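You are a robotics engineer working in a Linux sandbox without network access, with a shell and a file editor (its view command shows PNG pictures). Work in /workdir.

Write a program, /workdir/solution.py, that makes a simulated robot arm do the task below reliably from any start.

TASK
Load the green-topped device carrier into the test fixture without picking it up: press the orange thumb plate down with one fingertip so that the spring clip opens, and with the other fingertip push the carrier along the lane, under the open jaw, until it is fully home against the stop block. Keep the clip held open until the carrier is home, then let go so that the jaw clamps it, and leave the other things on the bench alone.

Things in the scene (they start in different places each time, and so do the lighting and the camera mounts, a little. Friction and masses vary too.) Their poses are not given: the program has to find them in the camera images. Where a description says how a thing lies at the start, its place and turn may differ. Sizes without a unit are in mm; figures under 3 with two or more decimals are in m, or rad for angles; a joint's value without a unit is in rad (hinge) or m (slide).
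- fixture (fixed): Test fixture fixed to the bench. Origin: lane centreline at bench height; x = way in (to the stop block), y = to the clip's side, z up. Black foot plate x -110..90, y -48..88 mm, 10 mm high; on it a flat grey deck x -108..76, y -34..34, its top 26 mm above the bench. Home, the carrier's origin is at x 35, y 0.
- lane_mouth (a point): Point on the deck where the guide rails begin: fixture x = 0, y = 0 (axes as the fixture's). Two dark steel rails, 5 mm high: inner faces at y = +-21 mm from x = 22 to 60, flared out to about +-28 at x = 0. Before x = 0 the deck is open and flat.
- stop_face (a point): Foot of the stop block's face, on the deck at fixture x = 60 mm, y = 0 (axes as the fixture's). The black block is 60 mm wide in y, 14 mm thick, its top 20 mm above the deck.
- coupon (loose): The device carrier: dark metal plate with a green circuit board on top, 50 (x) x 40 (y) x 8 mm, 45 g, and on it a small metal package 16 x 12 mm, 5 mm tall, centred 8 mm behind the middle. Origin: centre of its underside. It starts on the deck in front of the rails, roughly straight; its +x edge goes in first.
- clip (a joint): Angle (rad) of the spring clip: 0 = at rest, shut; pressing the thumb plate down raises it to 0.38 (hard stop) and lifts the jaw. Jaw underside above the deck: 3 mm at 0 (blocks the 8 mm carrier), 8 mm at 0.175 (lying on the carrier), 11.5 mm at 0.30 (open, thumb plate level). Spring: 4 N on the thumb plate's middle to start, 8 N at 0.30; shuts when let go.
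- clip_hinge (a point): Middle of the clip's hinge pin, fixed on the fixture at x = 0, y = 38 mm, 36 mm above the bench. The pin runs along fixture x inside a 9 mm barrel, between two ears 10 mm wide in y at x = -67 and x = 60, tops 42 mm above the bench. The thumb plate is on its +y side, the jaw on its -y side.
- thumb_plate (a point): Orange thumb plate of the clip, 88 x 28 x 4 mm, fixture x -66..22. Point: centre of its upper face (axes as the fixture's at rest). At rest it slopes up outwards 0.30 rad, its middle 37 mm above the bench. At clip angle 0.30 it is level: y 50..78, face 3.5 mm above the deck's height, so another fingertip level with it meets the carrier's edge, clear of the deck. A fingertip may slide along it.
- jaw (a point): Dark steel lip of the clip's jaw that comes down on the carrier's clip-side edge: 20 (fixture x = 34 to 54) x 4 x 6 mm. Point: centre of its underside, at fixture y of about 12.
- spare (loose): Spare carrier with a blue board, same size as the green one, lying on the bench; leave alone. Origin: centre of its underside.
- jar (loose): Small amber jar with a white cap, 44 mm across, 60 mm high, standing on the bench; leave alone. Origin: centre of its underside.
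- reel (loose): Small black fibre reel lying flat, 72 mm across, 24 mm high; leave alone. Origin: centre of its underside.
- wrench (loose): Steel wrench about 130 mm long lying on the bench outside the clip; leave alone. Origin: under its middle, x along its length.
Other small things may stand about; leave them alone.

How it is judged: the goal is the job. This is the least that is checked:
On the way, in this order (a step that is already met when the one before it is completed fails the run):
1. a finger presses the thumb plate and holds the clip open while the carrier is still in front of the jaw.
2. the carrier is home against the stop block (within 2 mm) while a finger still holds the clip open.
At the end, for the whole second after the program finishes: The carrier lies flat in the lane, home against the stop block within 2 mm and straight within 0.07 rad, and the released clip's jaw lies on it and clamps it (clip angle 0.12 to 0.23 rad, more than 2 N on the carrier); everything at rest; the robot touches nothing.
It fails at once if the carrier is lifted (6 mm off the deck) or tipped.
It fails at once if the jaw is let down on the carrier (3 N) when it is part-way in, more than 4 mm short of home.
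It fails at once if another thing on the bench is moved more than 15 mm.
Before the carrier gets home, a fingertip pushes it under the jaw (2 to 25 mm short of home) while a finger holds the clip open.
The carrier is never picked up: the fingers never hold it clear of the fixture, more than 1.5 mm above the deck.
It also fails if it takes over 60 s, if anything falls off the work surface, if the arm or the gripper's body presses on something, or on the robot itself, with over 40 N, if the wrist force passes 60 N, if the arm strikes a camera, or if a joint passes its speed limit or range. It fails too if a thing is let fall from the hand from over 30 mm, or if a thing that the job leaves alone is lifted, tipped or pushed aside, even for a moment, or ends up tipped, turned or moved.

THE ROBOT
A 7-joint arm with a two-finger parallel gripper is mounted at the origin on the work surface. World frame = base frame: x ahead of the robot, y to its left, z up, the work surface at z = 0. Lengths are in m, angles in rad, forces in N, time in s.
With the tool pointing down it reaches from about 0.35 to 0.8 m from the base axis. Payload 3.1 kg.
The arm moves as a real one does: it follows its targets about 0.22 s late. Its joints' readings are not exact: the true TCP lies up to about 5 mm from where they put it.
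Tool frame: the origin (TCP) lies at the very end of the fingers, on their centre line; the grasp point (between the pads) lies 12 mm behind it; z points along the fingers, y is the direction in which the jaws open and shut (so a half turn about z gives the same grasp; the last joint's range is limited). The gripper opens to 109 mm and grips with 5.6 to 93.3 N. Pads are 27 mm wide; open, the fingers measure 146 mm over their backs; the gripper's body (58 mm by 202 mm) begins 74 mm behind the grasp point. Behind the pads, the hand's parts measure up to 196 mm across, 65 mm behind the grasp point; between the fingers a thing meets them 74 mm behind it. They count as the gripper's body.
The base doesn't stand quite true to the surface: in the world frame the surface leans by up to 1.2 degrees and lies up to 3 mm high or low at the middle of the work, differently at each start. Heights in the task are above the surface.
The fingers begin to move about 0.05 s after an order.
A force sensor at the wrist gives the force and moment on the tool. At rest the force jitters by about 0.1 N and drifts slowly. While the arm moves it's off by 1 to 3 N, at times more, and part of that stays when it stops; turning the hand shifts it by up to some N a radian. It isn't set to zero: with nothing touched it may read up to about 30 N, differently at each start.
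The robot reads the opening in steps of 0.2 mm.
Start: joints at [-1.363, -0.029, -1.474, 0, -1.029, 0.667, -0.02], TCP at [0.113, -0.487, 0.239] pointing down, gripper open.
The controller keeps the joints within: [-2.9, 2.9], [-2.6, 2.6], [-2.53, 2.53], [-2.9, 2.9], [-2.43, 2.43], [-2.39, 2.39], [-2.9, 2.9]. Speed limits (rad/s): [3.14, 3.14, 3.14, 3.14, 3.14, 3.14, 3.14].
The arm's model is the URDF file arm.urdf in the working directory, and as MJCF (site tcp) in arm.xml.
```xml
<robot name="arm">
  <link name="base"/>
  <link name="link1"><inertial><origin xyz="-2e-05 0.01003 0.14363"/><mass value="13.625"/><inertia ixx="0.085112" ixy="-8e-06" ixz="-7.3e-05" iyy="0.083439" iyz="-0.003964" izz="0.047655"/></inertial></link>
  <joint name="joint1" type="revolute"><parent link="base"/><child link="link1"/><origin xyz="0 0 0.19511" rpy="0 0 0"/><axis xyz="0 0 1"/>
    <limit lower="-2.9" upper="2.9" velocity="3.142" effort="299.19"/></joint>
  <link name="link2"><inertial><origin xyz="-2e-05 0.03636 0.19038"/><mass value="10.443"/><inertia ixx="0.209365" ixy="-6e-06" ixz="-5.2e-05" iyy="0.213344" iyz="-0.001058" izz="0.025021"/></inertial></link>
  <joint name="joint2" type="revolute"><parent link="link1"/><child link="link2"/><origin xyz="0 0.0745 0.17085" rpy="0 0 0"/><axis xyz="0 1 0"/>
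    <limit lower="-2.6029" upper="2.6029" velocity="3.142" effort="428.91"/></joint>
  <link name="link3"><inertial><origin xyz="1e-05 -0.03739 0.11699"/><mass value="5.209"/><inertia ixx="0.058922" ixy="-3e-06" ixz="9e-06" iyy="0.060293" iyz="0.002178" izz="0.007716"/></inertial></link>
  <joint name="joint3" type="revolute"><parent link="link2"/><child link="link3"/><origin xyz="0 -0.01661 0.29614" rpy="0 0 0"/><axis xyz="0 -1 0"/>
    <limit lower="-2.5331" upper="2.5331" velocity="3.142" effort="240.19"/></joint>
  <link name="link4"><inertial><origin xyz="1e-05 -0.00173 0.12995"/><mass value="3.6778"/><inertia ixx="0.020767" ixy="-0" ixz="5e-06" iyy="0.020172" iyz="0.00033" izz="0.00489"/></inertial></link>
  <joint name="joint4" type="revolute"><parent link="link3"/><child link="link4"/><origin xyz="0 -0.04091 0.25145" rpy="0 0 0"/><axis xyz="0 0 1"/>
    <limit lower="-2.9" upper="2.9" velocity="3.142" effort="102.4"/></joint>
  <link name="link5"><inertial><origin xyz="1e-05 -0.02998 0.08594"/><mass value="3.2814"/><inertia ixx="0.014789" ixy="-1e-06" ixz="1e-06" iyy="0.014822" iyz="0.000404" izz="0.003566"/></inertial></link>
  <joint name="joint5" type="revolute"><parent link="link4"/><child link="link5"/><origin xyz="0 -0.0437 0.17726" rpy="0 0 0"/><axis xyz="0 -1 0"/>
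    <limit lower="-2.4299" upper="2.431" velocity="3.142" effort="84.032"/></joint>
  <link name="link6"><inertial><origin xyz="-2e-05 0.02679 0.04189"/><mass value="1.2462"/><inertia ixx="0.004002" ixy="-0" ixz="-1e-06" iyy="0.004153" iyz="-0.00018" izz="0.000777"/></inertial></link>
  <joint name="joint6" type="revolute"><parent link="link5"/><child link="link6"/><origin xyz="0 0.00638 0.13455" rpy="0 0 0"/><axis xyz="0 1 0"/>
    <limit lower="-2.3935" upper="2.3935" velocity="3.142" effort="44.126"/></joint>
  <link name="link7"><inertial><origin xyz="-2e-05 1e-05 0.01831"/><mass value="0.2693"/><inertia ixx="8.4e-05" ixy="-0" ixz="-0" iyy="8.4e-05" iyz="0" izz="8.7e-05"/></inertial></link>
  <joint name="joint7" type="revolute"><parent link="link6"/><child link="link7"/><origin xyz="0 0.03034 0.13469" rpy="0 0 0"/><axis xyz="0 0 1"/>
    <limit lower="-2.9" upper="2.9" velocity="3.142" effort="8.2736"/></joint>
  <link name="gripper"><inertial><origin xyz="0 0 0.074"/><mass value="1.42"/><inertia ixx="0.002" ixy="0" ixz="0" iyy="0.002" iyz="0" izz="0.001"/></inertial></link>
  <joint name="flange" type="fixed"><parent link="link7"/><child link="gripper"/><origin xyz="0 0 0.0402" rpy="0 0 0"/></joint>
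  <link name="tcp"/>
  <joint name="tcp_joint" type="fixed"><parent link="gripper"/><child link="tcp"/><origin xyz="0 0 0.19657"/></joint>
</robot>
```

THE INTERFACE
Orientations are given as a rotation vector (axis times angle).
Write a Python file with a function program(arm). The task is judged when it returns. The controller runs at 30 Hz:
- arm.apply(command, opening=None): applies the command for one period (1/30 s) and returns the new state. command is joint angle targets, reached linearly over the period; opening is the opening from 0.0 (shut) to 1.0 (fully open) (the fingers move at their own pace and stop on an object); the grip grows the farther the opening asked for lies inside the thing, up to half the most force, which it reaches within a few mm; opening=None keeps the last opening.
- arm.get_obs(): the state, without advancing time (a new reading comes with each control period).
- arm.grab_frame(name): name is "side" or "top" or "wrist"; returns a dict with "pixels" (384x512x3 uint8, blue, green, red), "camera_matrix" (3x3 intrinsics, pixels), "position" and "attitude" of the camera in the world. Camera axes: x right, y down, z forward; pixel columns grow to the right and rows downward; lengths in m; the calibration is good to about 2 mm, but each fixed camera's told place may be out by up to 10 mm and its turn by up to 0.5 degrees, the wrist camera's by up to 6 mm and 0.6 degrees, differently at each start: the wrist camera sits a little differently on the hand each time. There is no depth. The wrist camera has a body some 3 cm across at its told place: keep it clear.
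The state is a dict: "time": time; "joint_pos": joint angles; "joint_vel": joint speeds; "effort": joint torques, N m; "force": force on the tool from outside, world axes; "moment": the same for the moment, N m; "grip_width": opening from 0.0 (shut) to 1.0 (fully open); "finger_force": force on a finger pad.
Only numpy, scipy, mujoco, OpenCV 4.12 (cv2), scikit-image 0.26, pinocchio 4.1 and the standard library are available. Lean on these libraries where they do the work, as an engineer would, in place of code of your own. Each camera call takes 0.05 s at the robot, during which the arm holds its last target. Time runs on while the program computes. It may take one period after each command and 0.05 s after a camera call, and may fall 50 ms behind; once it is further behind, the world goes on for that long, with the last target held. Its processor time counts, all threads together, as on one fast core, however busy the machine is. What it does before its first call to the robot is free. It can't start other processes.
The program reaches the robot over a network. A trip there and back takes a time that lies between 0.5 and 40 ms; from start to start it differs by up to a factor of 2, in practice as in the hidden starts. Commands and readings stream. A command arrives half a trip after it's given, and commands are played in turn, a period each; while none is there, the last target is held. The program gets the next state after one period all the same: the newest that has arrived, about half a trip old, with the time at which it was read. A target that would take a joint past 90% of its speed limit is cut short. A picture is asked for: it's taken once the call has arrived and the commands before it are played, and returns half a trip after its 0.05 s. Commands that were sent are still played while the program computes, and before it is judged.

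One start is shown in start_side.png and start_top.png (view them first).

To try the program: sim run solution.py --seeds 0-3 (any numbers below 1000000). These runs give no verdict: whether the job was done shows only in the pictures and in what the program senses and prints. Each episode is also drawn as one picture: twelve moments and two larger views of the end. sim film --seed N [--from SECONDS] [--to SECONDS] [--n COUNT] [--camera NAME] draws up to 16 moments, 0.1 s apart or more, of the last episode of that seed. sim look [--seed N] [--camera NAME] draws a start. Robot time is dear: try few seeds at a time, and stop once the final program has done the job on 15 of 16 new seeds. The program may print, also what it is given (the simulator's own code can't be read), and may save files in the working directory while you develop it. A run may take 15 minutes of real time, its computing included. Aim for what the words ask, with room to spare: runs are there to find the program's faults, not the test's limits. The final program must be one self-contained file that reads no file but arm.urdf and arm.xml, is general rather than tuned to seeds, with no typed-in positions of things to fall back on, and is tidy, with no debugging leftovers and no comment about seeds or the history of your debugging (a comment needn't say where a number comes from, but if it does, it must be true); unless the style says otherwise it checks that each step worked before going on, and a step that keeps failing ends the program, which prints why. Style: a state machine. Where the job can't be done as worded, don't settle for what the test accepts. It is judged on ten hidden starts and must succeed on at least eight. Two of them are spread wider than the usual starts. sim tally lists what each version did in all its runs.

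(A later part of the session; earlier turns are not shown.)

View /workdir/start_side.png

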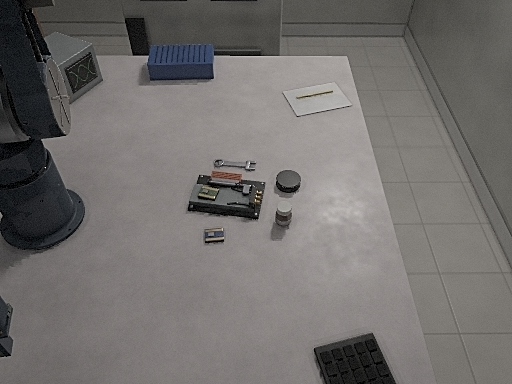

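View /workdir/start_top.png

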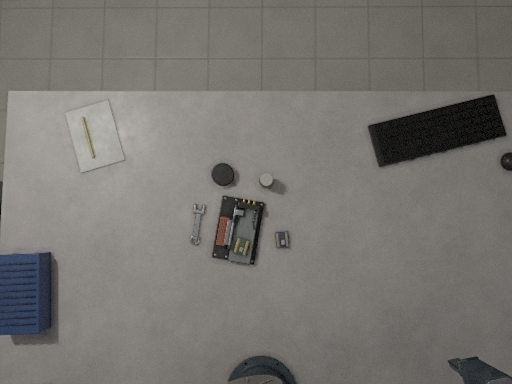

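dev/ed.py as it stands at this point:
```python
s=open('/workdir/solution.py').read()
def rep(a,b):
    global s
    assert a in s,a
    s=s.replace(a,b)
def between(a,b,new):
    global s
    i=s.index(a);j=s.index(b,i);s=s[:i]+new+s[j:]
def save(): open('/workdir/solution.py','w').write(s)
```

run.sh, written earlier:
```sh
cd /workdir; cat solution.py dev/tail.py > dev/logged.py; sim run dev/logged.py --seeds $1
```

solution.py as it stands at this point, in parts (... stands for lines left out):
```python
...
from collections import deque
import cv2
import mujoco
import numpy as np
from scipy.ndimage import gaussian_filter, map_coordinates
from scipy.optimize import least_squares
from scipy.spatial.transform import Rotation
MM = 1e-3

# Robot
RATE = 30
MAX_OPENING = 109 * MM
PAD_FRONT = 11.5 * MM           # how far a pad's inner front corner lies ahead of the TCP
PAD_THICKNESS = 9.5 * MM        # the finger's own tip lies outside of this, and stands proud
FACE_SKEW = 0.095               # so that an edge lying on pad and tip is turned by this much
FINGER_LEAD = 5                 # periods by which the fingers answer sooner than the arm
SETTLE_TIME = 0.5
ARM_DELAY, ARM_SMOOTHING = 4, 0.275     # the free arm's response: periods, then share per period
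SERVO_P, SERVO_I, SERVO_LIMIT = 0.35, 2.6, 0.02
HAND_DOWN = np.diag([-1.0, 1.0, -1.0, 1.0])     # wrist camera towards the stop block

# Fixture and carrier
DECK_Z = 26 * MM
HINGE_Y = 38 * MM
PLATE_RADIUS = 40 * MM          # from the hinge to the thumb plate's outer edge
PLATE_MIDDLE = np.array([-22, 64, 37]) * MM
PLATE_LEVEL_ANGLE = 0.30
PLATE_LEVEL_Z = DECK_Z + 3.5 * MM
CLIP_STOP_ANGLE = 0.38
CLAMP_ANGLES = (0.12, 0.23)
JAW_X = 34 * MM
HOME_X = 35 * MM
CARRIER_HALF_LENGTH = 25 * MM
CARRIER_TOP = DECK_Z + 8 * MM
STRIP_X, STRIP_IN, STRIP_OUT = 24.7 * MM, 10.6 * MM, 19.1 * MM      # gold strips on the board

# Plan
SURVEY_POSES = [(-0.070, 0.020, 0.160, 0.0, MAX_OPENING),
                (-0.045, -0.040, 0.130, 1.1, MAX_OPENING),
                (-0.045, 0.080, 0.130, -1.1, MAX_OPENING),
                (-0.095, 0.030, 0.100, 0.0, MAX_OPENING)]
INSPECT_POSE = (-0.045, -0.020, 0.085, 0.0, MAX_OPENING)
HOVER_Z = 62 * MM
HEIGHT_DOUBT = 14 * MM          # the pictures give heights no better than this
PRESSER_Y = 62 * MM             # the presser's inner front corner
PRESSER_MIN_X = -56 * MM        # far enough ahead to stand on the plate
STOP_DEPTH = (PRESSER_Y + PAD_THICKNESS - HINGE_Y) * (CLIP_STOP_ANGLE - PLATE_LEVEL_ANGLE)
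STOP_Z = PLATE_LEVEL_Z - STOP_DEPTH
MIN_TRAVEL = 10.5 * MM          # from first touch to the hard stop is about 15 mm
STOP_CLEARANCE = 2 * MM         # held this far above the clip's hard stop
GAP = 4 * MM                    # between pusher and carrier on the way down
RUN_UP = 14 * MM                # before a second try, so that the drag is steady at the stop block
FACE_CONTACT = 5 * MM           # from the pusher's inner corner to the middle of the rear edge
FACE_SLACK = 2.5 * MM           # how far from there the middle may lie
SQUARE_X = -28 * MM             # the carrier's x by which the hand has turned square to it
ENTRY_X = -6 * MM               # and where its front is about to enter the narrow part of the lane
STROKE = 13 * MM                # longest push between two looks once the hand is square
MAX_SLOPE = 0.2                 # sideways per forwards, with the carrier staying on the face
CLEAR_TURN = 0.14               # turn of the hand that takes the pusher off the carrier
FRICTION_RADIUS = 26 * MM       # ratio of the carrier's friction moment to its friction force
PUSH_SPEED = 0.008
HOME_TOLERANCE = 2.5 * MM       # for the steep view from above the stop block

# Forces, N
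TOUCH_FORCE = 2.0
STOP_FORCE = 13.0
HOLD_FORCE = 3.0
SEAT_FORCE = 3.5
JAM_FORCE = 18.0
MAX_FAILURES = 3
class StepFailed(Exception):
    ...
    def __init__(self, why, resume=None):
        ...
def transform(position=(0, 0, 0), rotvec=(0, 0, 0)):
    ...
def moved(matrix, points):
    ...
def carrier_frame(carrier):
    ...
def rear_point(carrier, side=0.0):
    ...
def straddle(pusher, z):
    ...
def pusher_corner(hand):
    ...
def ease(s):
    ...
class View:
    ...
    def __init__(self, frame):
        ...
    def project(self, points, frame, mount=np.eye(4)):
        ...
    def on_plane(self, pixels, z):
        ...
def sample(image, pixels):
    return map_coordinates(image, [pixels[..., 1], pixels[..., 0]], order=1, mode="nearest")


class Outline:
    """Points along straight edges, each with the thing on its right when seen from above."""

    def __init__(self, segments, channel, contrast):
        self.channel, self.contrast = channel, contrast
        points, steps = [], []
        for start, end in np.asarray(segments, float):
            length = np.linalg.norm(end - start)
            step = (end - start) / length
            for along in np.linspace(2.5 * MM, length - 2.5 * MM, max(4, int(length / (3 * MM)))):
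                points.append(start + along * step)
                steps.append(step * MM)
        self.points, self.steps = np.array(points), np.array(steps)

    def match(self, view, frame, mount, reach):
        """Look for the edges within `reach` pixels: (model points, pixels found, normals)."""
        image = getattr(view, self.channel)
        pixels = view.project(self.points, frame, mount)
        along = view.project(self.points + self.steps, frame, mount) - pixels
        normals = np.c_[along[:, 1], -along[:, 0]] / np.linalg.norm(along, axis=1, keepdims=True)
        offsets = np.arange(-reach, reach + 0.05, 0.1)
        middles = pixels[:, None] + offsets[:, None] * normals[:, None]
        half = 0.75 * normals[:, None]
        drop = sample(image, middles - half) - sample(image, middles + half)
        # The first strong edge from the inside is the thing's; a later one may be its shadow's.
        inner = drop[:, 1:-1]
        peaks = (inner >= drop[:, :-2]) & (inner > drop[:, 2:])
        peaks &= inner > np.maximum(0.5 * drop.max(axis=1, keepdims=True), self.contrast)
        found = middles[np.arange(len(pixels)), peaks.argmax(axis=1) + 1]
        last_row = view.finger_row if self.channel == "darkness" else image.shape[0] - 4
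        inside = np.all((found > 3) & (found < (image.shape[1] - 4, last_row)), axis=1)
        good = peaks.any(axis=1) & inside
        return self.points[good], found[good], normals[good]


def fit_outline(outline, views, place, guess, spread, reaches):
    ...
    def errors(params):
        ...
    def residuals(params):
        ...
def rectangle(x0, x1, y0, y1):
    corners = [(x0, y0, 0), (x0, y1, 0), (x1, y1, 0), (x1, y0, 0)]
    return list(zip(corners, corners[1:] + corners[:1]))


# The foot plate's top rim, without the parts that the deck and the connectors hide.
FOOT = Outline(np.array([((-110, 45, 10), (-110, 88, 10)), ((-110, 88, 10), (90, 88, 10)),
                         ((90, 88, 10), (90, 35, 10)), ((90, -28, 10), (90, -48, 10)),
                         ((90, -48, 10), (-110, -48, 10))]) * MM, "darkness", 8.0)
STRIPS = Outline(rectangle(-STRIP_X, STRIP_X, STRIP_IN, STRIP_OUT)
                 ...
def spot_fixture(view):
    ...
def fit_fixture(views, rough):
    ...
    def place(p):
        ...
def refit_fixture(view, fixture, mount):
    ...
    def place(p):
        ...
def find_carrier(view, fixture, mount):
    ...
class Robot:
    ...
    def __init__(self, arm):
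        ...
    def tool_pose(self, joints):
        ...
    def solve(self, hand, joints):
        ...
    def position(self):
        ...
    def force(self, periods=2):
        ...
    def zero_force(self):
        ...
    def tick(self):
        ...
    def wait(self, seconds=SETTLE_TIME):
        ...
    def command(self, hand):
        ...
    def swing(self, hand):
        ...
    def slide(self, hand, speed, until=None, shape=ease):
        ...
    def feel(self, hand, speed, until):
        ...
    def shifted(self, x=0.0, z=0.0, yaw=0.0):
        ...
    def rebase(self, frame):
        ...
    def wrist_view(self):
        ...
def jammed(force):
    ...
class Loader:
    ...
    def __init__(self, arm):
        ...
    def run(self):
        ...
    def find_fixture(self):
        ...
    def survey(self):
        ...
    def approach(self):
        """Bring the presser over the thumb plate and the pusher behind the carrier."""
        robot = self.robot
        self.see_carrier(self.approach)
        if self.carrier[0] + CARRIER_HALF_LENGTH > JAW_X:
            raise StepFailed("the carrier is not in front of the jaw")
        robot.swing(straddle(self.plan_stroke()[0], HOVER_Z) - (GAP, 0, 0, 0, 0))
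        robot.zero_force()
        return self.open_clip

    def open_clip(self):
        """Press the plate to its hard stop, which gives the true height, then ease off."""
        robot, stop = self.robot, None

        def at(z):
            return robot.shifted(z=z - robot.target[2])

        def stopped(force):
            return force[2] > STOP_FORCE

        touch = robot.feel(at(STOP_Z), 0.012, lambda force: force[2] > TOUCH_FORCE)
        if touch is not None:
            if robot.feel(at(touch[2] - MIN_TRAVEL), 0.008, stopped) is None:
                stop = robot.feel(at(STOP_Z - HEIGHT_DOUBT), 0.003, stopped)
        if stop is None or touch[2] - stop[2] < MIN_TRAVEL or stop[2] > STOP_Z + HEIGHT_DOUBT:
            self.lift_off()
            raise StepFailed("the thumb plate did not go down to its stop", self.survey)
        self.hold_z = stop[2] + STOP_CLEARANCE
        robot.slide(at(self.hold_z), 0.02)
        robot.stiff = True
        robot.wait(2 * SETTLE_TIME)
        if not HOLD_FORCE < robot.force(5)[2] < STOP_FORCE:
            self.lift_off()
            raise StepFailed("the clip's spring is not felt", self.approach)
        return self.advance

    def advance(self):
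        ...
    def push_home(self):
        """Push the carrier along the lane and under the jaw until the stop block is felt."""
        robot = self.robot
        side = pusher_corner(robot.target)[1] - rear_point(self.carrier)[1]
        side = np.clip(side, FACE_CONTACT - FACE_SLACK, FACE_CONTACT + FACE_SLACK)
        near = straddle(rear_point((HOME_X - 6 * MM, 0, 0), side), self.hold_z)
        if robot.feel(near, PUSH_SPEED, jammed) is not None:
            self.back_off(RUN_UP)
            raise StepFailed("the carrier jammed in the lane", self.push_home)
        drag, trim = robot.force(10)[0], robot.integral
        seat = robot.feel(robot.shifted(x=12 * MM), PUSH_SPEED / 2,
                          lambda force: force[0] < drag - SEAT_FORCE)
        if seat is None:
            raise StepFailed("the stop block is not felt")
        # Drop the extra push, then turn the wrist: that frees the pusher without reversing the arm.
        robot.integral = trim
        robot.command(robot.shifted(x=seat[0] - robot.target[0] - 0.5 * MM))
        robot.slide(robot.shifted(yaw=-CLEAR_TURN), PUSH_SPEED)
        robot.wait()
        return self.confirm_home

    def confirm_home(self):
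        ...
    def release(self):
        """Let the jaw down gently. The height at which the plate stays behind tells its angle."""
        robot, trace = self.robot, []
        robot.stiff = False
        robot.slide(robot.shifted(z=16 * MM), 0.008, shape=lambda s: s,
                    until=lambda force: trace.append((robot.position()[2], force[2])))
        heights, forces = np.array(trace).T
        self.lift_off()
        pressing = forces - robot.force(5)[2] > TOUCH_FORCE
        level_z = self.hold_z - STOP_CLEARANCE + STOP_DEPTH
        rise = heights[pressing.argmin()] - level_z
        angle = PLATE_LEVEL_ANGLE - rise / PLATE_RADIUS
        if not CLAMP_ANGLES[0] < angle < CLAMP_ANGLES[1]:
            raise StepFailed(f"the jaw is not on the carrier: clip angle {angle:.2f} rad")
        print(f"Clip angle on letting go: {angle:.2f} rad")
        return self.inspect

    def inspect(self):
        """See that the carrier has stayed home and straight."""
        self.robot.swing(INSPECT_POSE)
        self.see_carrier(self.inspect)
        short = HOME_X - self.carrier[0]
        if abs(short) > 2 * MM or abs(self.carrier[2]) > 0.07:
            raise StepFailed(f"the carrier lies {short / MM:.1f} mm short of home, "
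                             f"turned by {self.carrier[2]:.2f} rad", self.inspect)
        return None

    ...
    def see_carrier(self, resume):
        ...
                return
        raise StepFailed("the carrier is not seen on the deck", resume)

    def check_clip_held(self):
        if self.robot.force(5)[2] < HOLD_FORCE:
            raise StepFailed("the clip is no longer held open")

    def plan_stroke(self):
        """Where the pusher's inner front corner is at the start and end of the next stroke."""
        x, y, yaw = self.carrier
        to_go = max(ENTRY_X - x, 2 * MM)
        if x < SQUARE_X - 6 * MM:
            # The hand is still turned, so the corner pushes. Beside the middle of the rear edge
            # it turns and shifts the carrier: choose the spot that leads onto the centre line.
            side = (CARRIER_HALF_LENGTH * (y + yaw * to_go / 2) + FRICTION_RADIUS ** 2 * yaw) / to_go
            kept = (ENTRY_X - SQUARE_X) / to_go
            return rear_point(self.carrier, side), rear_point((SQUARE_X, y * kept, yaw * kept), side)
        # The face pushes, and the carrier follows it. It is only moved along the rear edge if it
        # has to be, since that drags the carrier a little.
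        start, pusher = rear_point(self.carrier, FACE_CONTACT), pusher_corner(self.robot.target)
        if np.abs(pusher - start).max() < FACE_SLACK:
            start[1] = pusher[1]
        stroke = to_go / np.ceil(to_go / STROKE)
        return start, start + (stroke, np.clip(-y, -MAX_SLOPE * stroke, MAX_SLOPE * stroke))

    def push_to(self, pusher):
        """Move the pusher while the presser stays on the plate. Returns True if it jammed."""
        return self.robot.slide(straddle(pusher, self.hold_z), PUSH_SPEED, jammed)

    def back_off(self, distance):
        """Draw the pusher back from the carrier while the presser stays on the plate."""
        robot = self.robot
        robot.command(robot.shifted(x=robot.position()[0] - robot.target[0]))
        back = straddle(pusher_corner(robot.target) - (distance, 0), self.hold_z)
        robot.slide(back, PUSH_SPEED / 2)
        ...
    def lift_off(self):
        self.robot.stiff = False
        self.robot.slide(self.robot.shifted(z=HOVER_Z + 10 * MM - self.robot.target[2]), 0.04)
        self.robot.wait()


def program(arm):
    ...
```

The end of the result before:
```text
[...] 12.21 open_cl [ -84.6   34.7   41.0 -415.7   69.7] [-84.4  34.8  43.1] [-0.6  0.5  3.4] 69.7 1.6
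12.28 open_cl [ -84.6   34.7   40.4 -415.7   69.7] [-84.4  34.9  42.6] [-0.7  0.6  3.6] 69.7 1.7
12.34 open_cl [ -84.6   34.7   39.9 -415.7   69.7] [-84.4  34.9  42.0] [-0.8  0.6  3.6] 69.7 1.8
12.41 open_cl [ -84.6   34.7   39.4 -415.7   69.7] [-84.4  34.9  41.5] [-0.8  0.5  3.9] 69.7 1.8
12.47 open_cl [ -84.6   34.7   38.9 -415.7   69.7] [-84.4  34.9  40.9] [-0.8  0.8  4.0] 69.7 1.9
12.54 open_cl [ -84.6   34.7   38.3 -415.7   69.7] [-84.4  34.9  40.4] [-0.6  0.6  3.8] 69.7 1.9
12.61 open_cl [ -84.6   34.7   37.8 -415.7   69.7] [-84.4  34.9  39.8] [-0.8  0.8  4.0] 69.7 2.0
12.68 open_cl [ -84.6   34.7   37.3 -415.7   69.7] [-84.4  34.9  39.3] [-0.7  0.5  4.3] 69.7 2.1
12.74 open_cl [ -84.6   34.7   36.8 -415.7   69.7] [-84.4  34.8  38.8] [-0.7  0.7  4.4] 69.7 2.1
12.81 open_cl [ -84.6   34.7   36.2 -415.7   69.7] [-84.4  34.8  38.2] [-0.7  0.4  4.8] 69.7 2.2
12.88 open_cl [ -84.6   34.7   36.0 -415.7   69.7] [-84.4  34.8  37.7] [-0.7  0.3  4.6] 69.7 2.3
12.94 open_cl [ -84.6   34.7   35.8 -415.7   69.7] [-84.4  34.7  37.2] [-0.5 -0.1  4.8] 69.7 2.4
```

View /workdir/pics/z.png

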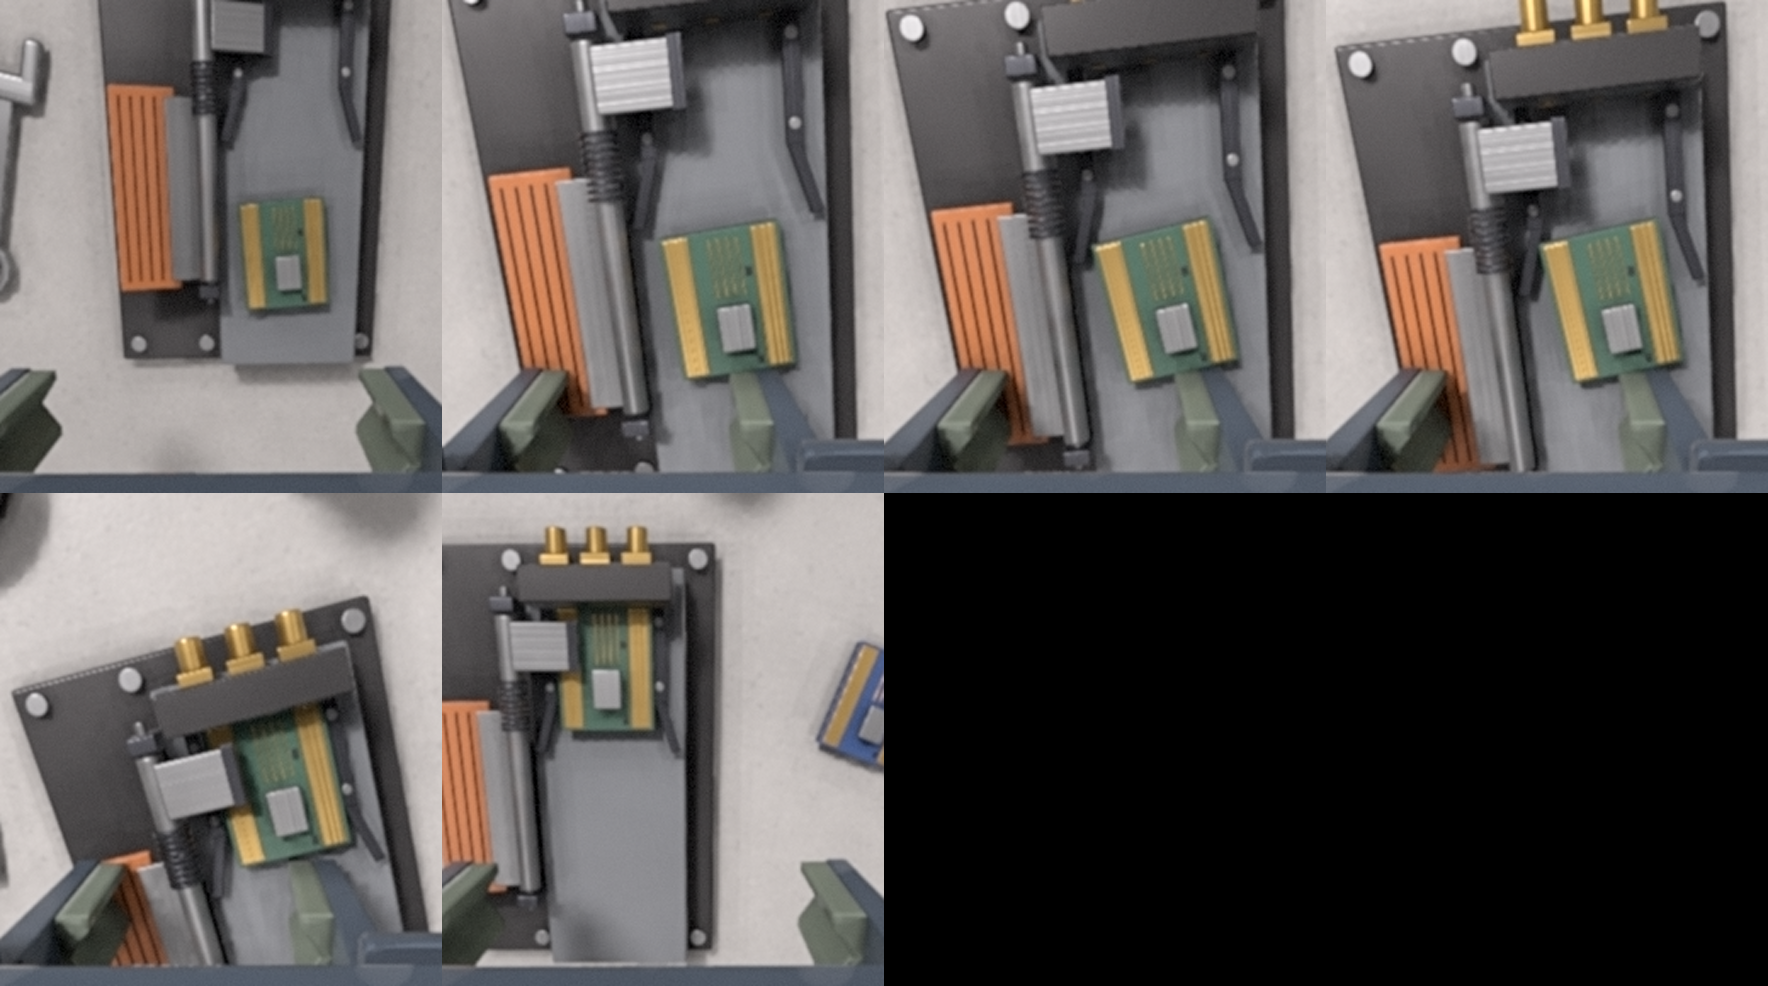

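```bash
cd /workdir; PYTHONPATH=dev python - <<'E'
from ed import *
between("    def plan_stroke","    def push_to",'''    def plan_stroke(self):
        """Where the pusher's inner front corner is at the start and end of the next stroke."""
        x, y, yaw = self.carrier
        turned = x < SQUARE_X - 6 * MM
        to_go = max(ENTRY_X - x, 2 * MM)
        stroke = SQUARE_X - x if turned else to_go / np.ceil(to_go / STROKE)
        sideways = np.clip(-y, -MAX_SLOPE * stroke, MAX_SLOPE * stroke)
        # The spot on the rear edge at which a point would push the carrier there and straighten it.
        side = CORNER_INSET + (CARRIER_HALF_LENGTH * (yaw * stroke / 2 - sideways)
                               + FRICTION_RADIUS ** 2 * yaw) / stroke
        if not turned:
            # The whole face pushes, and need only cover that spot. It is moved along the edge as
            # little as possible, since that drags the carrier.
            middle = side + FACE_MIDDLE
            side = np.clip(self.pusher_side(), middle - FACE_SLACK, middle + FACE_SLACK)
        side = np.clip(side, -MAX_SIDE, MAX_SIDE)
        return rear_point(self.carrier, side), rear_point((x + stroke, y + sideways, 0), side)

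    def pusher_side(self):
        """How far the pusher's inner front corner is to the left of the rear edge's middle."""
        return pusher_corner(self.robot.target)[1] - rear_point(self.carrier)[1]

''')
between("        side = pusher_corner(robot.target)[1]","        near =","        side = np.clip(self.pusher_side(), FACE_MIDDLE - FACE_SLACK, FACE_MIDDLE + FACE_SLACK)\n")
between("FACE_CONTACT =","SQUARE_X","FACE_SLACK = 2.5 * MM           # how far off the middle of its face the pusher may bear\nMAX_SIDE = 12 * MM              # and how far off the middle of the carrier's rear edge\n")
rep("FINGER_LEAD =","FACE_MIDDLE = 4.5 * MM          # from the pad's inner corner\nCORNER_INSET = 1 * MM           # the corner is bevelled\nFINGER_LEAD =")
rep("FRICTION_RADIUS = 26","FRICTION_RADIUS = 23")
rep("        robot.swing(straddle(self.plan_stroke()[0], HOVER_Z) - (GAP, 0, 0, 0, 0))\n",
"""        # A carrier turned to the right reaches back towards the outer side of the pusher.
        overhang = max(0.0, -self.carrier[2]) * 2 * PAD_THICKNESS
        robot.swing(straddle(self.plan_stroke()[0] - (overhang, 0), HOVER_Z) - (GAP, 0, 0, 0, 0))
""")
rep("CLAMP_ANGLES = (0.12, 0.23)","CLAMP_ANGLE = 0.175")
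rep("HOME_TOLERANCE = 2.5 * MM       # for the steep view from above the stop block","HOME_TOLERANCE = 2 * MM\nYAW_TOLERANCE = 0.07\nCLAMP_TOLERANCE = 0.08          # the angle is felt through the joints' play, so only roughly")
rep("if not CLAMP_ANGLES[0] < angle < CLAMP_ANGLES[1]:","if abs(angle - CLAMP_ANGLE) > CLAMP_TOLERANCE:")
rep("abs(short) > 2 * MM or abs(self.carrier[2]) > 0.07","abs(short) > HOME_TOLERANCE or abs(self.carrier[2]) > YAW_TOLERANCE")
rep("Clip angle on letting go: {angle","Clip angle felt on letting go: about {angle")
rep("(-0.045, -0.020, 0.085,","(-0.045, 0.000, 0.100,")
rep("z=HOVER_Z + 10 * MM - self","z=HOVER_Z + 20 * MM - self")
rep('''channel, contrast):
        self.channel, self.contrast = channel, contrast''','''channel, contrast, avoid_fingers=False):
        self.channel, self.contrast, self.avoid_fingers = channel, contrast, avoid_fingers''')
rep('if self.channel == "darkness" else','if self.avoid_fingers else')
rep('* MM, "darkness", 8.0)','* MM,\n               "darkness", 8.0, avoid_fingers=True)')
rep('''        robot, trace = self.robot, []
        robot.stiff = False
        robot.slide(robot.shifted(z=16 * MM), 0.008, shape=lambda s: s,
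                    until=lambda force: trace.append((robot.position()[2], force[2])))
''','''        robot, trace = self.robot, []
        robot.stiff = False
        for _ in range(round(RELEASE_RISE / RELEASE_SPEED * RATE)):
            robot.command(robot.shifted(z=RELEASE_SPEED / RATE))
            trace.append((robot.position()[2], robot.force()[2]))
''')
rep("PUSH_SPEED = 0.008\n","PUSH_SPEED = 0.008\nRELEASE_SPEED, RELEASE_RISE = 0.008, 18 * MM\n")
rep('''        if touch is not None:
            if robot.feel(at(touch[2] - MIN_TRAVEL), 0.008, stopped) is None:
                stop = robot.feel(at(STOP_Z - HEIGHT_DOUBT), 0.003, stopped)
''','''        if touch is not None and robot.feel(at(touch[2] - MIN_TRAVEL), 0.008, stopped) is None:
            stop = robot.feel(at(STOP_Z - HEIGHT_DOUBT), 0.003, stopped)
''')
save()
E
sed -n '1,85p;/^class Robot/,$p' solution.py; awk 'length>100' solution.py; sh dev/run.sh 6-7;sh dev/run.sh 9-10
```

```text
"""Load the device carrier into the spring-clip fixture.

One fingertip (the presser) holds the thumb plate down while the other (the pusher) slides the
carrier home. The carrier may start behind the end of the plate, so the hand begins turned, with
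the presser ahead, and steers with a corner of the pusher; it squares up before the lane.

Lengths are in m and angles in rad. Unless said otherwise, places are in the fixture's frame.
A hand pose is (x, y, z, yaw, opening), a carrier pose is (x, y, yaw).
"""
from collections import deque

import cv2
import mujoco
import numpy as np
from scipy.ndimage import gaussian_filter, map_coordinates
from scipy.optimize import least_squares
from scipy.spatial.transform import Rotation

MM = 1e-3

# Robot
RATE = 30
MAX_OPENING = 109 * MM
PAD_FRONT = 11.5 * MM           # how far a pad's inner front corner lies ahead of the TCP
PAD_THICKNESS = 9.5 * MM        # the finger's own tip lies outside of this, and stands proud
FACE_SKEW = 0.095               # so that an edge lying on pad and tip is turned by this much
FACE_MIDDLE = 4.5 * MM          # from the pad's inner corner
CORNER_INSET = 1 * MM           # the corner is bevelled
FINGER_LEAD = 5                 # periods by which the fingers answer sooner than the arm
SETTLE_TIME = 0.5
ARM_DELAY, ARM_SMOOTHING = 4, 0.275     # the free arm's response: periods, then share per period
SERVO_P, SERVO_I, SERVO_LIMIT = 0.35, 2.6, 0.02
HAND_DOWN = np.diag([-1.0, 1.0, -1.0, 1.0])     # wrist camera towards the stop block

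# Fixture and carrier
DECK_Z = 26 * MM
HINGE_Y = 38 * MM
PLATE_RADIUS = 40 * MM          # from the hinge to the thumb plate's outer edge
PLATE_MIDDLE = np.array([-22, 64, 37]) * MM
PLATE_LEVEL_ANGLE = 0.30
PLATE_LEVEL_Z = DECK_Z + 3.5 * MM
CLIP_STOP_ANGLE = 0.38
CLAMP_ANGLE = 0.175
JAW_X = 34 * MM
HOME_X = 35 * MM
CARRIER_HALF_LENGTH = 25 * MM
CARRIER_TOP = DECK_Z + 8 * MM
STRIP_X, STRIP_IN, STRIP_OUT = 24.7 * MM, 10.6 * MM, 19.1 * MM      # gold strips on the board

# Plan
SURVEY_POSES = [(-0.070, 0.020, 0.160, 0.0, MAX_OPENING),
                (-0.045, -0.040, 0.130, 1.1, MAX_OPENING),
                (-0.045, 0.080, 0.130, -1.1, MAX_OPENING),
                (-0.095, 0.030, 0.100, 0.0, MAX_OPENING)]
INSPECT_POSE = (-0.045, 0.000, 0.100, 0.0, MAX_OPENING)
HOVER_Z = 62 * MM
HEIGHT_DOUBT = 14 * MM          # the pictures give heights no better than this
PRESSER_Y = 62 * MM             # the presser's inner front corner
PRESSER_MIN_X = -56 * MM        # far enough ahead to stand on the plate
STOP_DEPTH = (PRESSER_Y + PAD_THICKNESS - HINGE_Y) * (CLIP_STOP_ANGLE - PLATE_LEVEL_ANGLE)
STOP_Z = PLATE_LEVEL_Z - STOP_DEPTH
MIN_TRAVEL = 10.5 * MM          # from first touch to the hard stop is about 15 mm
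STOP_CLEARANCE = 2 * MM         # held this far above the clip's hard stop
GAP = 4 * MM                    # between pusher and carrier on the way down
RUN_UP = 14 * MM                # before a second try, so that the drag is steady at the stop block
FACE_SLACK = 2.5 * MM           # how far off the middle of its face the pusher may bear
MAX_SIDE = 12 * MM              # and how far off the middle of the carrier's rear edge
SQUARE_X = -28 * MM             # the carrier's x by which the hand has turned square to it
ENTRY_X = -6 * MM               # and where its front is about to enter the narrow part of the lane
STROKE = 13 * MM                # longest push between two looks once the hand is square
MAX_SLOPE = 0.2                 # sideways per forwards, with the carrier staying on the face
CLEAR_TURN = 0.14               # turn of the hand that takes the pusher off the carrier
FRICTION_RADIUS = 23 * MM       # ratio of the carrier's friction moment to its friction force
PUSH_SPEED = 0.008
RELEASE_SPEED, RELEASE_RISE = 0.008, 18 * MM
HOME_TOLERANCE = 2 * MM
YAW_TOLERANCE = 0.07
CLAMP_TOLERANCE = 0.08          # the angle is felt through the joints' play, so only roughly

# Forces, N
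TOUCH_FORCE = 2.0
STOP_FORCE = 13.0
HOLD_FORCE = 3.0
SEAT_FORCE = 3.5
JAM_FORCE = 18.0
class Robot:
    """Moves the hand in the frame `self.frame` and reports the force on it in that frame."""

    def __init__(self, arm):
        self.model = mujoco.MjModel.from_xml_path("arm.xml")
        self.data = mujoco.MjData(self.model)
        self.arm = arm
        self.state = arm.get_obs()
        self.joints = np.array(self.state["joint_pos"])
        self.frame = np.eye(4)
        self.target = None
        self.openings = deque([MAX_OPENING], maxlen=FINGER_LEAD + 1)
        self.forces = deque([self.state["force"]], maxlen=RATE)
        self.force_zero = np.array(self.state["force"])
        self.sent = deque([self.joints], maxlen=ARM_DELAY + 1)
        self.expected = self.joints.copy()
        self.stiff = False
        self.integral = np.zeros_like(self.joints)

    def tool_pose(self, joints):
        self.data.qpos[:] = joints
        mujoco.mj_kinematics(self.model, self.data)
        pose = transform(self.data.site("tcp").xpos)
        pose[:3, :3] = self.data.site("tcp").xmat.reshape(3, 3)
        return pose

    def solve(self, hand, joints):
        """Joint angles for a hand pose, by damped least squares starting from `joints`."""
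        goal = self.frame @ transform(hand[:3], (0, 0, hand[3])) @ HAND_DOWN
        jacobian = np.zeros((6, self.model.nv))
        for _ in range(100):
            pose = self.tool_pose(joints)
            error = np.r_[goal[:3, 3] - pose[:3, 3],
                          Rotation.from_matrix(goal[:3, :3] @ pose[:3, :3].T).as_rotvec()]
            if np.abs(error).max() < 1e-5:
                return joints
            mujoco.mj_comPos(self.model, self.data)
            mujoco.mj_jacSite(self.model, self.data, jacobian[:3], jacobian[3:], 0)
            step = jacobian.T @ np.linalg.solve(jacobian @ jacobian.T + 1e-4 * np.eye(6), error)
            joints = np.clip(joints + step / max(1, np.abs(step).max() / 0.2),
                             self.model.jnt_range[:, 0] + 0.05, self.model.jnt_range[:, 1] - 0.05)
        raise StepFailed("the pose needed is out of the arm's reach")

    def position(self):
        """Where the joints' readings put the TCP."""
        return (np.linalg.inv(self.frame) @ self.tool_pose(self.state["joint_pos"]))[:3, 3]

    def force(self, periods=2):
        return (np.mean(list(self.forces)[-periods:], axis=0) - self.force_zero) @ self.frame[:3, :3]

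    def zero_force(self):
        self.force_zero = np.mean(list(self.forces)[-6:], axis=0)

    def tick(self):
        """One period. While `stiff`, a PI loop takes out what load and friction bend the joints."""
        if self.stiff:
            error = self.expected - self.state["joint_pos"]
            self.integral = np.clip(self.integral + SERVO_I / RATE * error, -SERVO_LIMIT, SERVO_LIMIT)
            trim = self.integral + SERVO_P * error
        else:
            trim = self.integral = 0.8 * self.integral
        self.openings.append(self.target[4])
        self.state = self.arm.apply(self.joints + trim, min(self.openings[0] / MAX_OPENING, 1.0))
        self.forces.append(self.state["force"])
        self.sent.append(self.joints)
        self.expected += ARM_SMOOTHING * (self.sent[0] - self.expected)

    def wait(self, seconds=SETTLE_TIME):
        for _ in range(round(seconds * RATE)):
            self.tick()

    def command(self, hand):
        self.joints = self.solve(hand, self.joints)
        self.target = np.array(hand)
        self.tick()

    def swing(self, hand):
        """Move through free space, in a straight line in joint space."""
        start, seed = self.joints, self.joints.copy()
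        here, there = self.tool_pose(start)[:3, 3], moved(self.frame, np.array(hand[:3]))
        seed[0] += np.arctan2(there[1], there[0]) - np.arctan2(here[1], here[0])
        change = self.solve(hand, seed) - start
        self.target = np.array(hand)
        seconds = max(0.8, np.abs(change[:6]).max() / 0.8, abs(change[6]) / 1.4)
        for s in np.linspace(0, 1, round(seconds * RATE) + 1)[1:]:
            self.joints = start + ease(s) * change
            self.tick()
        self.wait(1.5 * SETTLE_TIME)

    def slide(self, hand, speed, until=None, shape=ease):
        """Move in a straight line. Returns True if it ended early because `until(force)` held."""
        start, change = self.target, np.array(hand) - self.target
        distance = max(np.linalg.norm(change[:3]), 0.04 * abs(change[3]), abs(change[4]) / 2)
        for s in np.linspace(0, 1, max(6, round(distance / speed * RATE)) + 1)[1:]:
            self.command(start + shape(s) * change)
            if until and until(self.force()):
                return True
        return False

    def feel(self, hand, speed, until):
        """Move at an even speed; the TCP's place once `until(force)` holds, else None."""
        touched = self.slide(hand, speed, until, shape=lambda s: s)
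        return self.position() if touched else None

    def shifted(self, x=0.0, z=0.0, yaw=0.0):
        return self.target + (x, 0, z, yaw, 0)

    def rebase(self, frame):
        """Take up a slightly corrected frame without moving the hand."""
        change = np.linalg.inv(frame) @ self.frame
        self.target[:3] = moved(change, self.target[:3])
        self.target[3] += np.arctan2(change[1, 0], change[0, 0])
        self.frame = frame

    def wrist_view(self):
        view = View(self.arm.grab_frame("wrist"))
        beyond_tips = np.array([-PAD_FRONT - 8 * MM, 0, 0])
        view.finger_row = view.project(beyond_tips, self.tool_pose(self.joints))[1]
        return view


# ---------------------------------------------------------------- the job

def jammed(force):
    return np.hypot(force[0], force[1]) > JAM_FORCE or force[2] > JAM_FORCE


class Loader:
    """The state machine. Each state does a step, checks it and returns the next state."""

    def __init__(self, arm):
        self.robot = Robot(arm)
        self.mount = self.carrier = self.hold_z = None

    def run(self):
        state, failures = self.find_fixture, {}
        while state:
            name = state.__name__
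            try:
                state = state()
            except StepFailed as failure:
                failures[name] = failures.get(name, 0) + 1
                print(f"{name}: {failure}")
                if failure.resume is None or failures[name] >= MAX_FAILURES:
                    print(f"Giving up in {name}: {failure}")
                    return
                state = failure.resume
        print(f"The carrier is clamped, seen {(HOME_X - self.carrier[0]) / MM:.1f} mm from home "
              f"and turned by {self.carrier[2]:.3f} rad.")

    # States

    def find_fixture(self):
        """Find the fixture roughly with a fixed camera."""
        for camera in ("top", "side"):
            rough = spot_fixture(View(self.robot.arm.grab_frame(camera)))
            if rough is not None:
                self.robot.frame = rough
                return self.survey
        raise StepFailed("no fixed camera sees the thumb plate", self.find_fixture)

    def survey(self):
        """Measure the fixture, and where the wrist camera really sits, from close by."""
        robot, views = self.robot, []
        for hand in SURVEY_POSES:
            robot.swing(hand)
            views.append(robot.wrist_view())
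            if len(views) == 1:
                rough = spot_fixture(views[0])
                if rough is None:
                    raise StepFailed("the wrist camera does not see the thumb plate", self.survey)
                robot.frame = rough
        fit = fit_fixture(views, rough)
        if fit is None:
            raise StepFailed("the fixture's outline does not fit the pictures", self.survey)
        robot.frame, self.mount = fit
        return self.approach

    def approach(self):
        """Bring the presser over the thumb plate and the pusher behind the carrier."""
        robot = self.robot
        self.see_carrier(self.approach)
        if self.carrier[0] + CARRIER_HALF_LENGTH > JAW_X:
            raise StepFailed("the carrier is not in front of the jaw")
        # A carrier turned to the right reaches back towards the outer side of the pusher.
        overhang = max(0.0, -self.carrier[2]) * 2 * PAD_THICKNESS
        robot.swing(straddle(self.plan_stroke()[0] - (overhang, 0), HOVER_Z) - (GAP, 0, 0, 0, 0))
        robot.zero_force()
        return self.open_clip

    def open_clip(self):
        """Press the plate to its hard stop, which gives the true height, then ease off."""
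        robot, stop = self.robot, None

        def at(z):
            return robot.shifted(z=z - robot.target[2])

        def stopped(force):
            return force[2] > STOP_FORCE

        touch = robot.feel(at(STOP_Z), 0.012, lambda force: force[2] > TOUCH_FORCE)
        if touch is not None and robot.feel(at(touch[2] - MIN_TRAVEL), 0.008, stopped) is None:
            stop = robot.feel(at(STOP_Z - HEIGHT_DOUBT), 0.003, stopped)
        if stop is None or touch[2] - stop[2] < MIN_TRAVEL or stop[2] > STOP_Z + HEIGHT_DOUBT:
            self.lift_off()
            raise StepFailed("the thumb plate did not go down to its stop", self.survey)
        self.hold_z = stop[2] + STOP_CLEARANCE
        robot.slide(at(self.hold_z), 0.02)
        robot.stiff = True
        robot.wait(2 * SETTLE_TIME)
        if not HOLD_FORCE < robot.force(5)[2] < STOP_FORCE:
            self.lift_off()
            raise StepFailed("the clip's spring is not felt", self.approach)
        return self.advance

    def advance(self):
        """Push the carrier one stroke towards the lane's centre line."""
        robot, before = self.robot, self.carrier
        start, end = self.plan_stroke()
        # Never reverse on the plate needlessly: the change of friction upsets the hand's height.
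        start[0] = max(start[0], pusher_corner(robot.target)[0])
        blocked = self.push_to(start) or self.push_to(end)
        if blocked:
            self.back_off(GAP)
        robot.wait()
        self.check_clip_held()
        self.see_carrier(self.advance)
        if blocked or self.carrier[0] < before[0] + 1 * MM:
            raise StepFailed("the carrier did not advance freely", self.advance)
        return self.advance if self.carrier[0] < ENTRY_X - 4 * MM else self.push_home

    def push_home(self):
        """Push the carrier along the lane and under the jaw until the stop block is felt."""
        robot = self.robot
        side = np.clip(self.pusher_side(), FACE_MIDDLE - FACE_SLACK, FACE_MIDDLE + FACE_SLACK)
        near = straddle(rear_point((HOME_X - 6 * MM, 0, 0), side), self.hold_z)
        if robot.feel(near, PUSH_SPEED, jammed) is not None:
            self.back_off(RUN_UP)
            raise StepFailed("the carrier jammed in the lane", self.push_home)
        drag, trim = robot.force(10)[0], robot.integral
        seat = robot.feel(robot.shifted(x=12 * MM), PUSH_SPEED / 2,
                          lambda force: force[0] < drag - SEAT_FORCE)
        if seat is None:
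            raise StepFailed("the stop block is not felt")
        # Drop the extra push, then turn the wrist: that frees the pusher without reversing the arm.
        robot.integral = trim
        robot.command(robot.shifted(x=seat[0] - robot.target[0] - 0.5 * MM))
        robot.slide(robot.shifted(yaw=-CLEAR_TURN), PUSH_SPEED)
        robot.wait()
        return self.confirm_home

    def confirm_home(self):
        """See that what stopped the carrier was the stop block."""
        self.check_clip_held()
        self.see_carrier(self.confirm_home)
        short = HOME_X - self.carrier[0]
        if abs(short) > HOME_TOLERANCE:
            self.back_off(RUN_UP)
            raise StepFailed(f"the carrier stopped {short / MM:.1f} mm short", self.push_home)
        return self.release

    def release(self):
        """Let the jaw down gently. The height at which the plate stays behind tells its angle."""
        robot, trace = self.robot, []
        robot.stiff = False
        for _ in range(round(RELEASE_RISE / RELEASE_SPEED * RATE)):
            robot.command(robot.shifted(z=RELEASE_SPEED / RATE))
            trace.append((robot.position()[2], robot.force()[2]))
        heights, forces = np.array(trace).T
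        self.lift_off()
        pressing = forces - robot.force(5)[2] > TOUCH_FORCE
        level_z = self.hold_z - STOP_CLEARANCE + STOP_DEPTH
        rise = heights[pressing.argmin()] - level_z
        angle = PLATE_LEVEL_ANGLE - rise / PLATE_RADIUS
        if abs(angle - CLAMP_ANGLE) > CLAMP_TOLERANCE:
            raise StepFailed(f"the jaw is not on the carrier: clip angle {angle:.2f} rad")
        print(f"Clip angle felt on letting go: about {angle:.2f} rad")
        return self.inspect

    def inspect(self):
        """See that the carrier has stayed home and straight."""
        self.robot.swing(INSPECT_POSE)
        self.see_carrier(self.inspect)
        short = HOME_X - self.carrier[0]
        if abs(short) > HOME_TOLERANCE or abs(self.carrier[2]) > YAW_TOLERANCE:
            raise StepFailed(f"the carrier lies {short / MM:.1f} mm short of home, "
                             f"turned by {self.carrier[2]:.2f} rad", self.inspect)
        return None

    # Helpers

    def see_carrier(self, resume):
        robot = self.robot
        for _ in range(MAX_FAILURES):
            view = robot.wrist_view()
            fixture = refit_fixture(view, robot.frame, self.mount)
            carrier = find_carrier(view, fixture, self.mount)
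            if carrier is not None:
                self.carrier = carrier
                robot.rebase(fixture)
                return
        raise StepFailed("the carrier is not seen on the deck", resume)

    def check_clip_held(self):
        if self.robot.force(5)[2] < HOLD_FORCE:
            raise StepFailed("the clip is no longer held open")

    def plan_stroke(self):
        """Where the pusher's inner front corner is at the start and end of the next stroke."""
        x, y, yaw = self.carrier
        turned = x < SQUARE_X - 6 * MM
        to_go = max(ENTRY_X - x, 2 * MM)
        stroke = SQUARE_X - x if turned else to_go / np.ceil(to_go / STROKE)
        sideways = np.clip(-y, -MAX_SLOPE * stroke, MAX_SLOPE * stroke)
        # The spot on the rear edge at which a point would push the carrier there and straighten it.
        side = CORNER_INSET + (CARRIER_HALF_LENGTH * (yaw * stroke / 2 - sideways)
                               + FRICTION_RADIUS ** 2 * yaw) / stroke
        if not turned:
            # The whole face pushes, and need only cover that spot. It is moved along the edge as
            # little as possible, since that drags the carrier.
            middle = side + FACE_MIDDLE
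            side = np.clip(self.pusher_side(), middle - FACE_SLACK, middle + FACE_SLACK)
        side = np.clip(side, -MAX_SIDE, MAX_SIDE)
        return rear_point(self.carrier, side), rear_point((x + stroke, y + sideways, 0), side)

    def pusher_side(self):
        """How far the pusher's inner front corner is to the left of the rear edge's middle."""
        return pusher_corner(self.robot.target)[1] - rear_point(self.carrier)[1]

    def push_to(self, pusher):
        """Move the pusher while the presser stays on the plate. Returns True if it jammed."""
        return self.robot.slide(straddle(pusher, self.hold_z), PUSH_SPEED, jammed)

    def back_off(self, distance):
        """Draw the pusher back from the carrier while the presser stays on the plate."""
        robot = self.robot
        robot.command(robot.shifted(x=robot.position()[0] - robot.target[0]))
        back = straddle(pusher_corner(robot.target) - (distance, 0), self.hold_z)
        robot.slide(back, PUSH_SPEED / 2)
        robot.wait()

    def lift_off(self):
        self.robot.stiff = False
        self.robot.slide(self.robot.shifted(z=HOVER_Z + 20 * MM - self.robot.target[2]), 0.04)
        self.robot.wait()


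def program(arm):
    cv2.setNumThreads(1)
    Loader(arm).run()
        return (np.mean(list(self.forces)[-periods:], axis=0) - self.force_zero) @ self.frame[:3, :3]
            self.integral = np.clip(self.integral + SERVO_I / RATE * error, -SERVO_LIMIT, SERVO_LIMIT)
seed 6: ran (37.16 s, 0.3 s of it while the program computed)
  peaks (forces smoothed over 0.04 s; joint_speed as a share of its limit): {'wrist_N': 16.0, 'joint_speed': 0.65}
  printed:
      approach t=10.1 car [-31.2  -1.5 149.8] hand [-69.8  33.5  62.  -94.7  59.4] F [0. 0. 0.]
      open_clip t=16.4 car [-31.2  -1.5 149.8] hand [-69.8  33.5  28.1 -94.7  59.4] F [-0.4 -1.   6.4]
      advance t=19.1 car [-19.4  -1.1 -29.4] hand [-52.4  37.1  28.1 -96.4  54. ] F [-4.5  1.3  5.7]
      advance t=21.0 car [-13.8  -2.   27.9] hand [-46.6  32.6  28.1 -95.1  61.2] F [-4.8  0.7  6.3]
      advance t=22.6 car [ -6.4  -0.4 -18.2] hand [-39.6  33.9  28.1 -94.5  58.9] F [-4.8 -0.5  6.4]
      confirm_home t=30.4 car [33.9  0.6 -4.3] hand [   0.9   34.2   28.1 -234.    58.8] F [-3.2  2.4  6. ]
    Clip angle felt on letting go: about 0.14 rad
      inspect t=35.7 car [ 34.9   0.5 -12. ] hand [-44.8  -1.  100.   -0.5 109. ] F [ 0.4  0.  -0.1]
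    The carrier is clamped, seen 0.1 mm from home and turned by -0.012 rad.
      advance dz [-0.5  0.8] Fx med/min before seat/min [-4.4 -5.1 -5.1] Fz [5.4 7. ]
      push_home dz [-0.6  0.3] Fx med/min before seat/min [-4.7 -5.1 -9.6] Fz [5.6 9.9]
    data/r_214829985.pkl
seed 7: ran (38.03 s, 0.29 s of it while the program computed)
  peaks (forces smoothed over 0.04 s; joint_speed as a share of its limit): {'wrist_N': 16.29, 'joint_speed': 0.65}
  printed:
      approach t=10.6 car [-50.9   3.1  78.7] hand [ -81.    39.2   62.  -362.9   57.5] F [-0.  0. -0.]
      open_clip t=16.5 car [-50.9   3.1  78.7] hand [ -81.    39.2   30.8 -362.9   57.5] F [ 0.6 -3.9  6.9]
      advance t=19.4 car [-27.    0.1  -9.9] hand [-61.8  35.6  30.8 -95.6  55.1] F [-3.1  3.8  5. ]
      advance t=21.5 car [-15.7  -0.9 -15.7] hand [-49.9  35.5  30.8 -94.8  55.5] F [-6.1 -0.4  6.3]
      advance t=23.5 car [ -6.3  -0.6 -12. ] hand [-40.7  34.4  30.8 -94.   57.7] F [-5.4  0.5  5.9]
      confirm_home t=31.3 car [35.8 -0.4 -7. ] hand [   1.6   34.9   30.8 -237.8   57.3] F [-3.6  0.8  6.1]
    Clip angle felt on letting go: about 0.16 rad
      inspect t=36.5 car [35.1 -0.1 -6.2] hand [-45.7  -0.2 100.    1.1 109. ] F [ 0.1  0.1 -0. ]
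    The carrier is clamped, seen -0.1 mm from home and turned by -0.006 rad.
      advance dz [-0.7  0.8] Fx med/min before seat/min [-5.1 -6.5 -6.5] Fz [4.7 7.6]
      push_home dz [-0.5  0.3] Fx med/min before seat/min [ -5.7  -7.7 -11.3] Fz [ 5.5 11. ]
    data/r_214830730.pkl
seed 6 drawn, picture: /workdir/pics/film_13_6.png
seed 7 drawn, picture: /workdir/pics/film_13_7.png
2 run
seed 9: ran (38.3 s, 0.29 s of it while the program computed)
  peaks (forces smoothed over 0.04 s; joint_speed as a share of its limit): {'wrist_N': 15.8, 'joint_speed': 0.66}
  printed:
      approach t=10.4 car [-53.7  -1.9  93.2] hand [ -82.2   33.9   62.  -342.    67.9] F [-0.  0. -0.]
      open_clip t=16.3 car [-53.7  -1.9  93.2] hand [ -82.2   33.9   30.2 -342.    67.9] F [-1.3 -0.9  6.3]
      advance t=19.4 car [-27.1  -0.8  12.4] hand [-61.6  33.9  30.2 -95.7  60. ] F [-3.5  2.4  5. ]
      advance t=21.5 car [-17.6  -0.  -15.9] hand [-50.2  34.3  30.2 -96.2  58.2] F [-5.5 -1.2  6.1]
      advance t=23.6 car [-7.2  0.9  1.1] hand [-39.7  34.2  30.2 -94.5  58.3] F [-5.3  0.7  5.9]
      confirm_home t=31.6 car [34.2  0.3 -7.1] hand [   1.4   33.9   30.2 -232.7   59. ] F [-4.   0.9  5.9]
    Clip angle felt on letting go: about 0.16 rad
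      inspect t=36.8 car [34.7  0.1 -2.1] hand [-45.1  -0.9 100.    0.  109. ] F [-0.   0.2 -0.1]
    The carrier is clamped, seen 0.3 mm from home and turned by -0.002 rad.
      advance dz [-0.4  1.2] Fx med/min before seat/min [-5.1 -6.4 -6.4] Fz [4.6 7.1]
      push_home dz [-0.5  0.2] Fx med/min before seat/min [ -5.8  -6.2 -11.2] Fz [ 5.5 11.2]
    data/r_214860645.pkl
seed 10: ran (36.98 s, 0.31 s of it while the program computed)
  peaks (forces smoothed over 0.04 s; joint_speed as a share of its limit): {'wrist_N': 16.69, 'joint_speed': 0.65}
  printed:
      approach t=10.1 car [-45.3  -2.9  81.4] hand [ -78.4   31.2   62.  -211.6   68. ] F [ 0. -0.  0.]
      open_clip t=15.5 car [-45.3  -2.9  81.4] hand [ -78.4   31.2   34.6 -211.6   68. ] F [-0.4 -2.6  6.5]
      advance t=18.1 car [-29.   -0.9   0.3] hand [-61.5  32.4  34.6 -94.9  61.9] F [-3.8  2.2  5.3]
      advance t=20.2 car [-18.1  -0.6 -15.2] hand [-50.5  32.9  34.6 -95.2  60.8] F [-4.8  0.3  5.8]
      advance t=22.4 car [-7.2  0.1 -6.9] hand [-39.5  33.1  34.6 -94.6  60.5] F [-4.7  0.2  5.9]
      confirm_home t=30.4 car [34.2  0.7  1.8] hand [   1.6   33.2   34.6 -234.1   60.3] F [-3.2  1.7  5.6]
    Clip angle felt on letting go: about 0.16 rad
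      inspect t=35.5 car [34.9  0.8 -5. ] hand [-45.1  -0.4 100.   -1.2 109. ] F [ 0.4 -0.1 -0.1]
    The carrier is clamped, seen 0.1 mm from home and turned by -0.005 rad.
      advance dz [-0.5  0.7] Fx med/min before seat/min [-4.4 -5.1 -5.1] Fz [5.  6.9]
      push_home dz [-0.5  0.3] Fx med/min before seat/min [ -4.6  -5.1 -10.1] Fz [5.1 9.9]
    data/r_214860400.pkl
seed 9 drawn, picture: /workdir/pics/film_15_9.png
seed 10 drawn, picture: /workdir/pics/film_15_10.png
2 run
```

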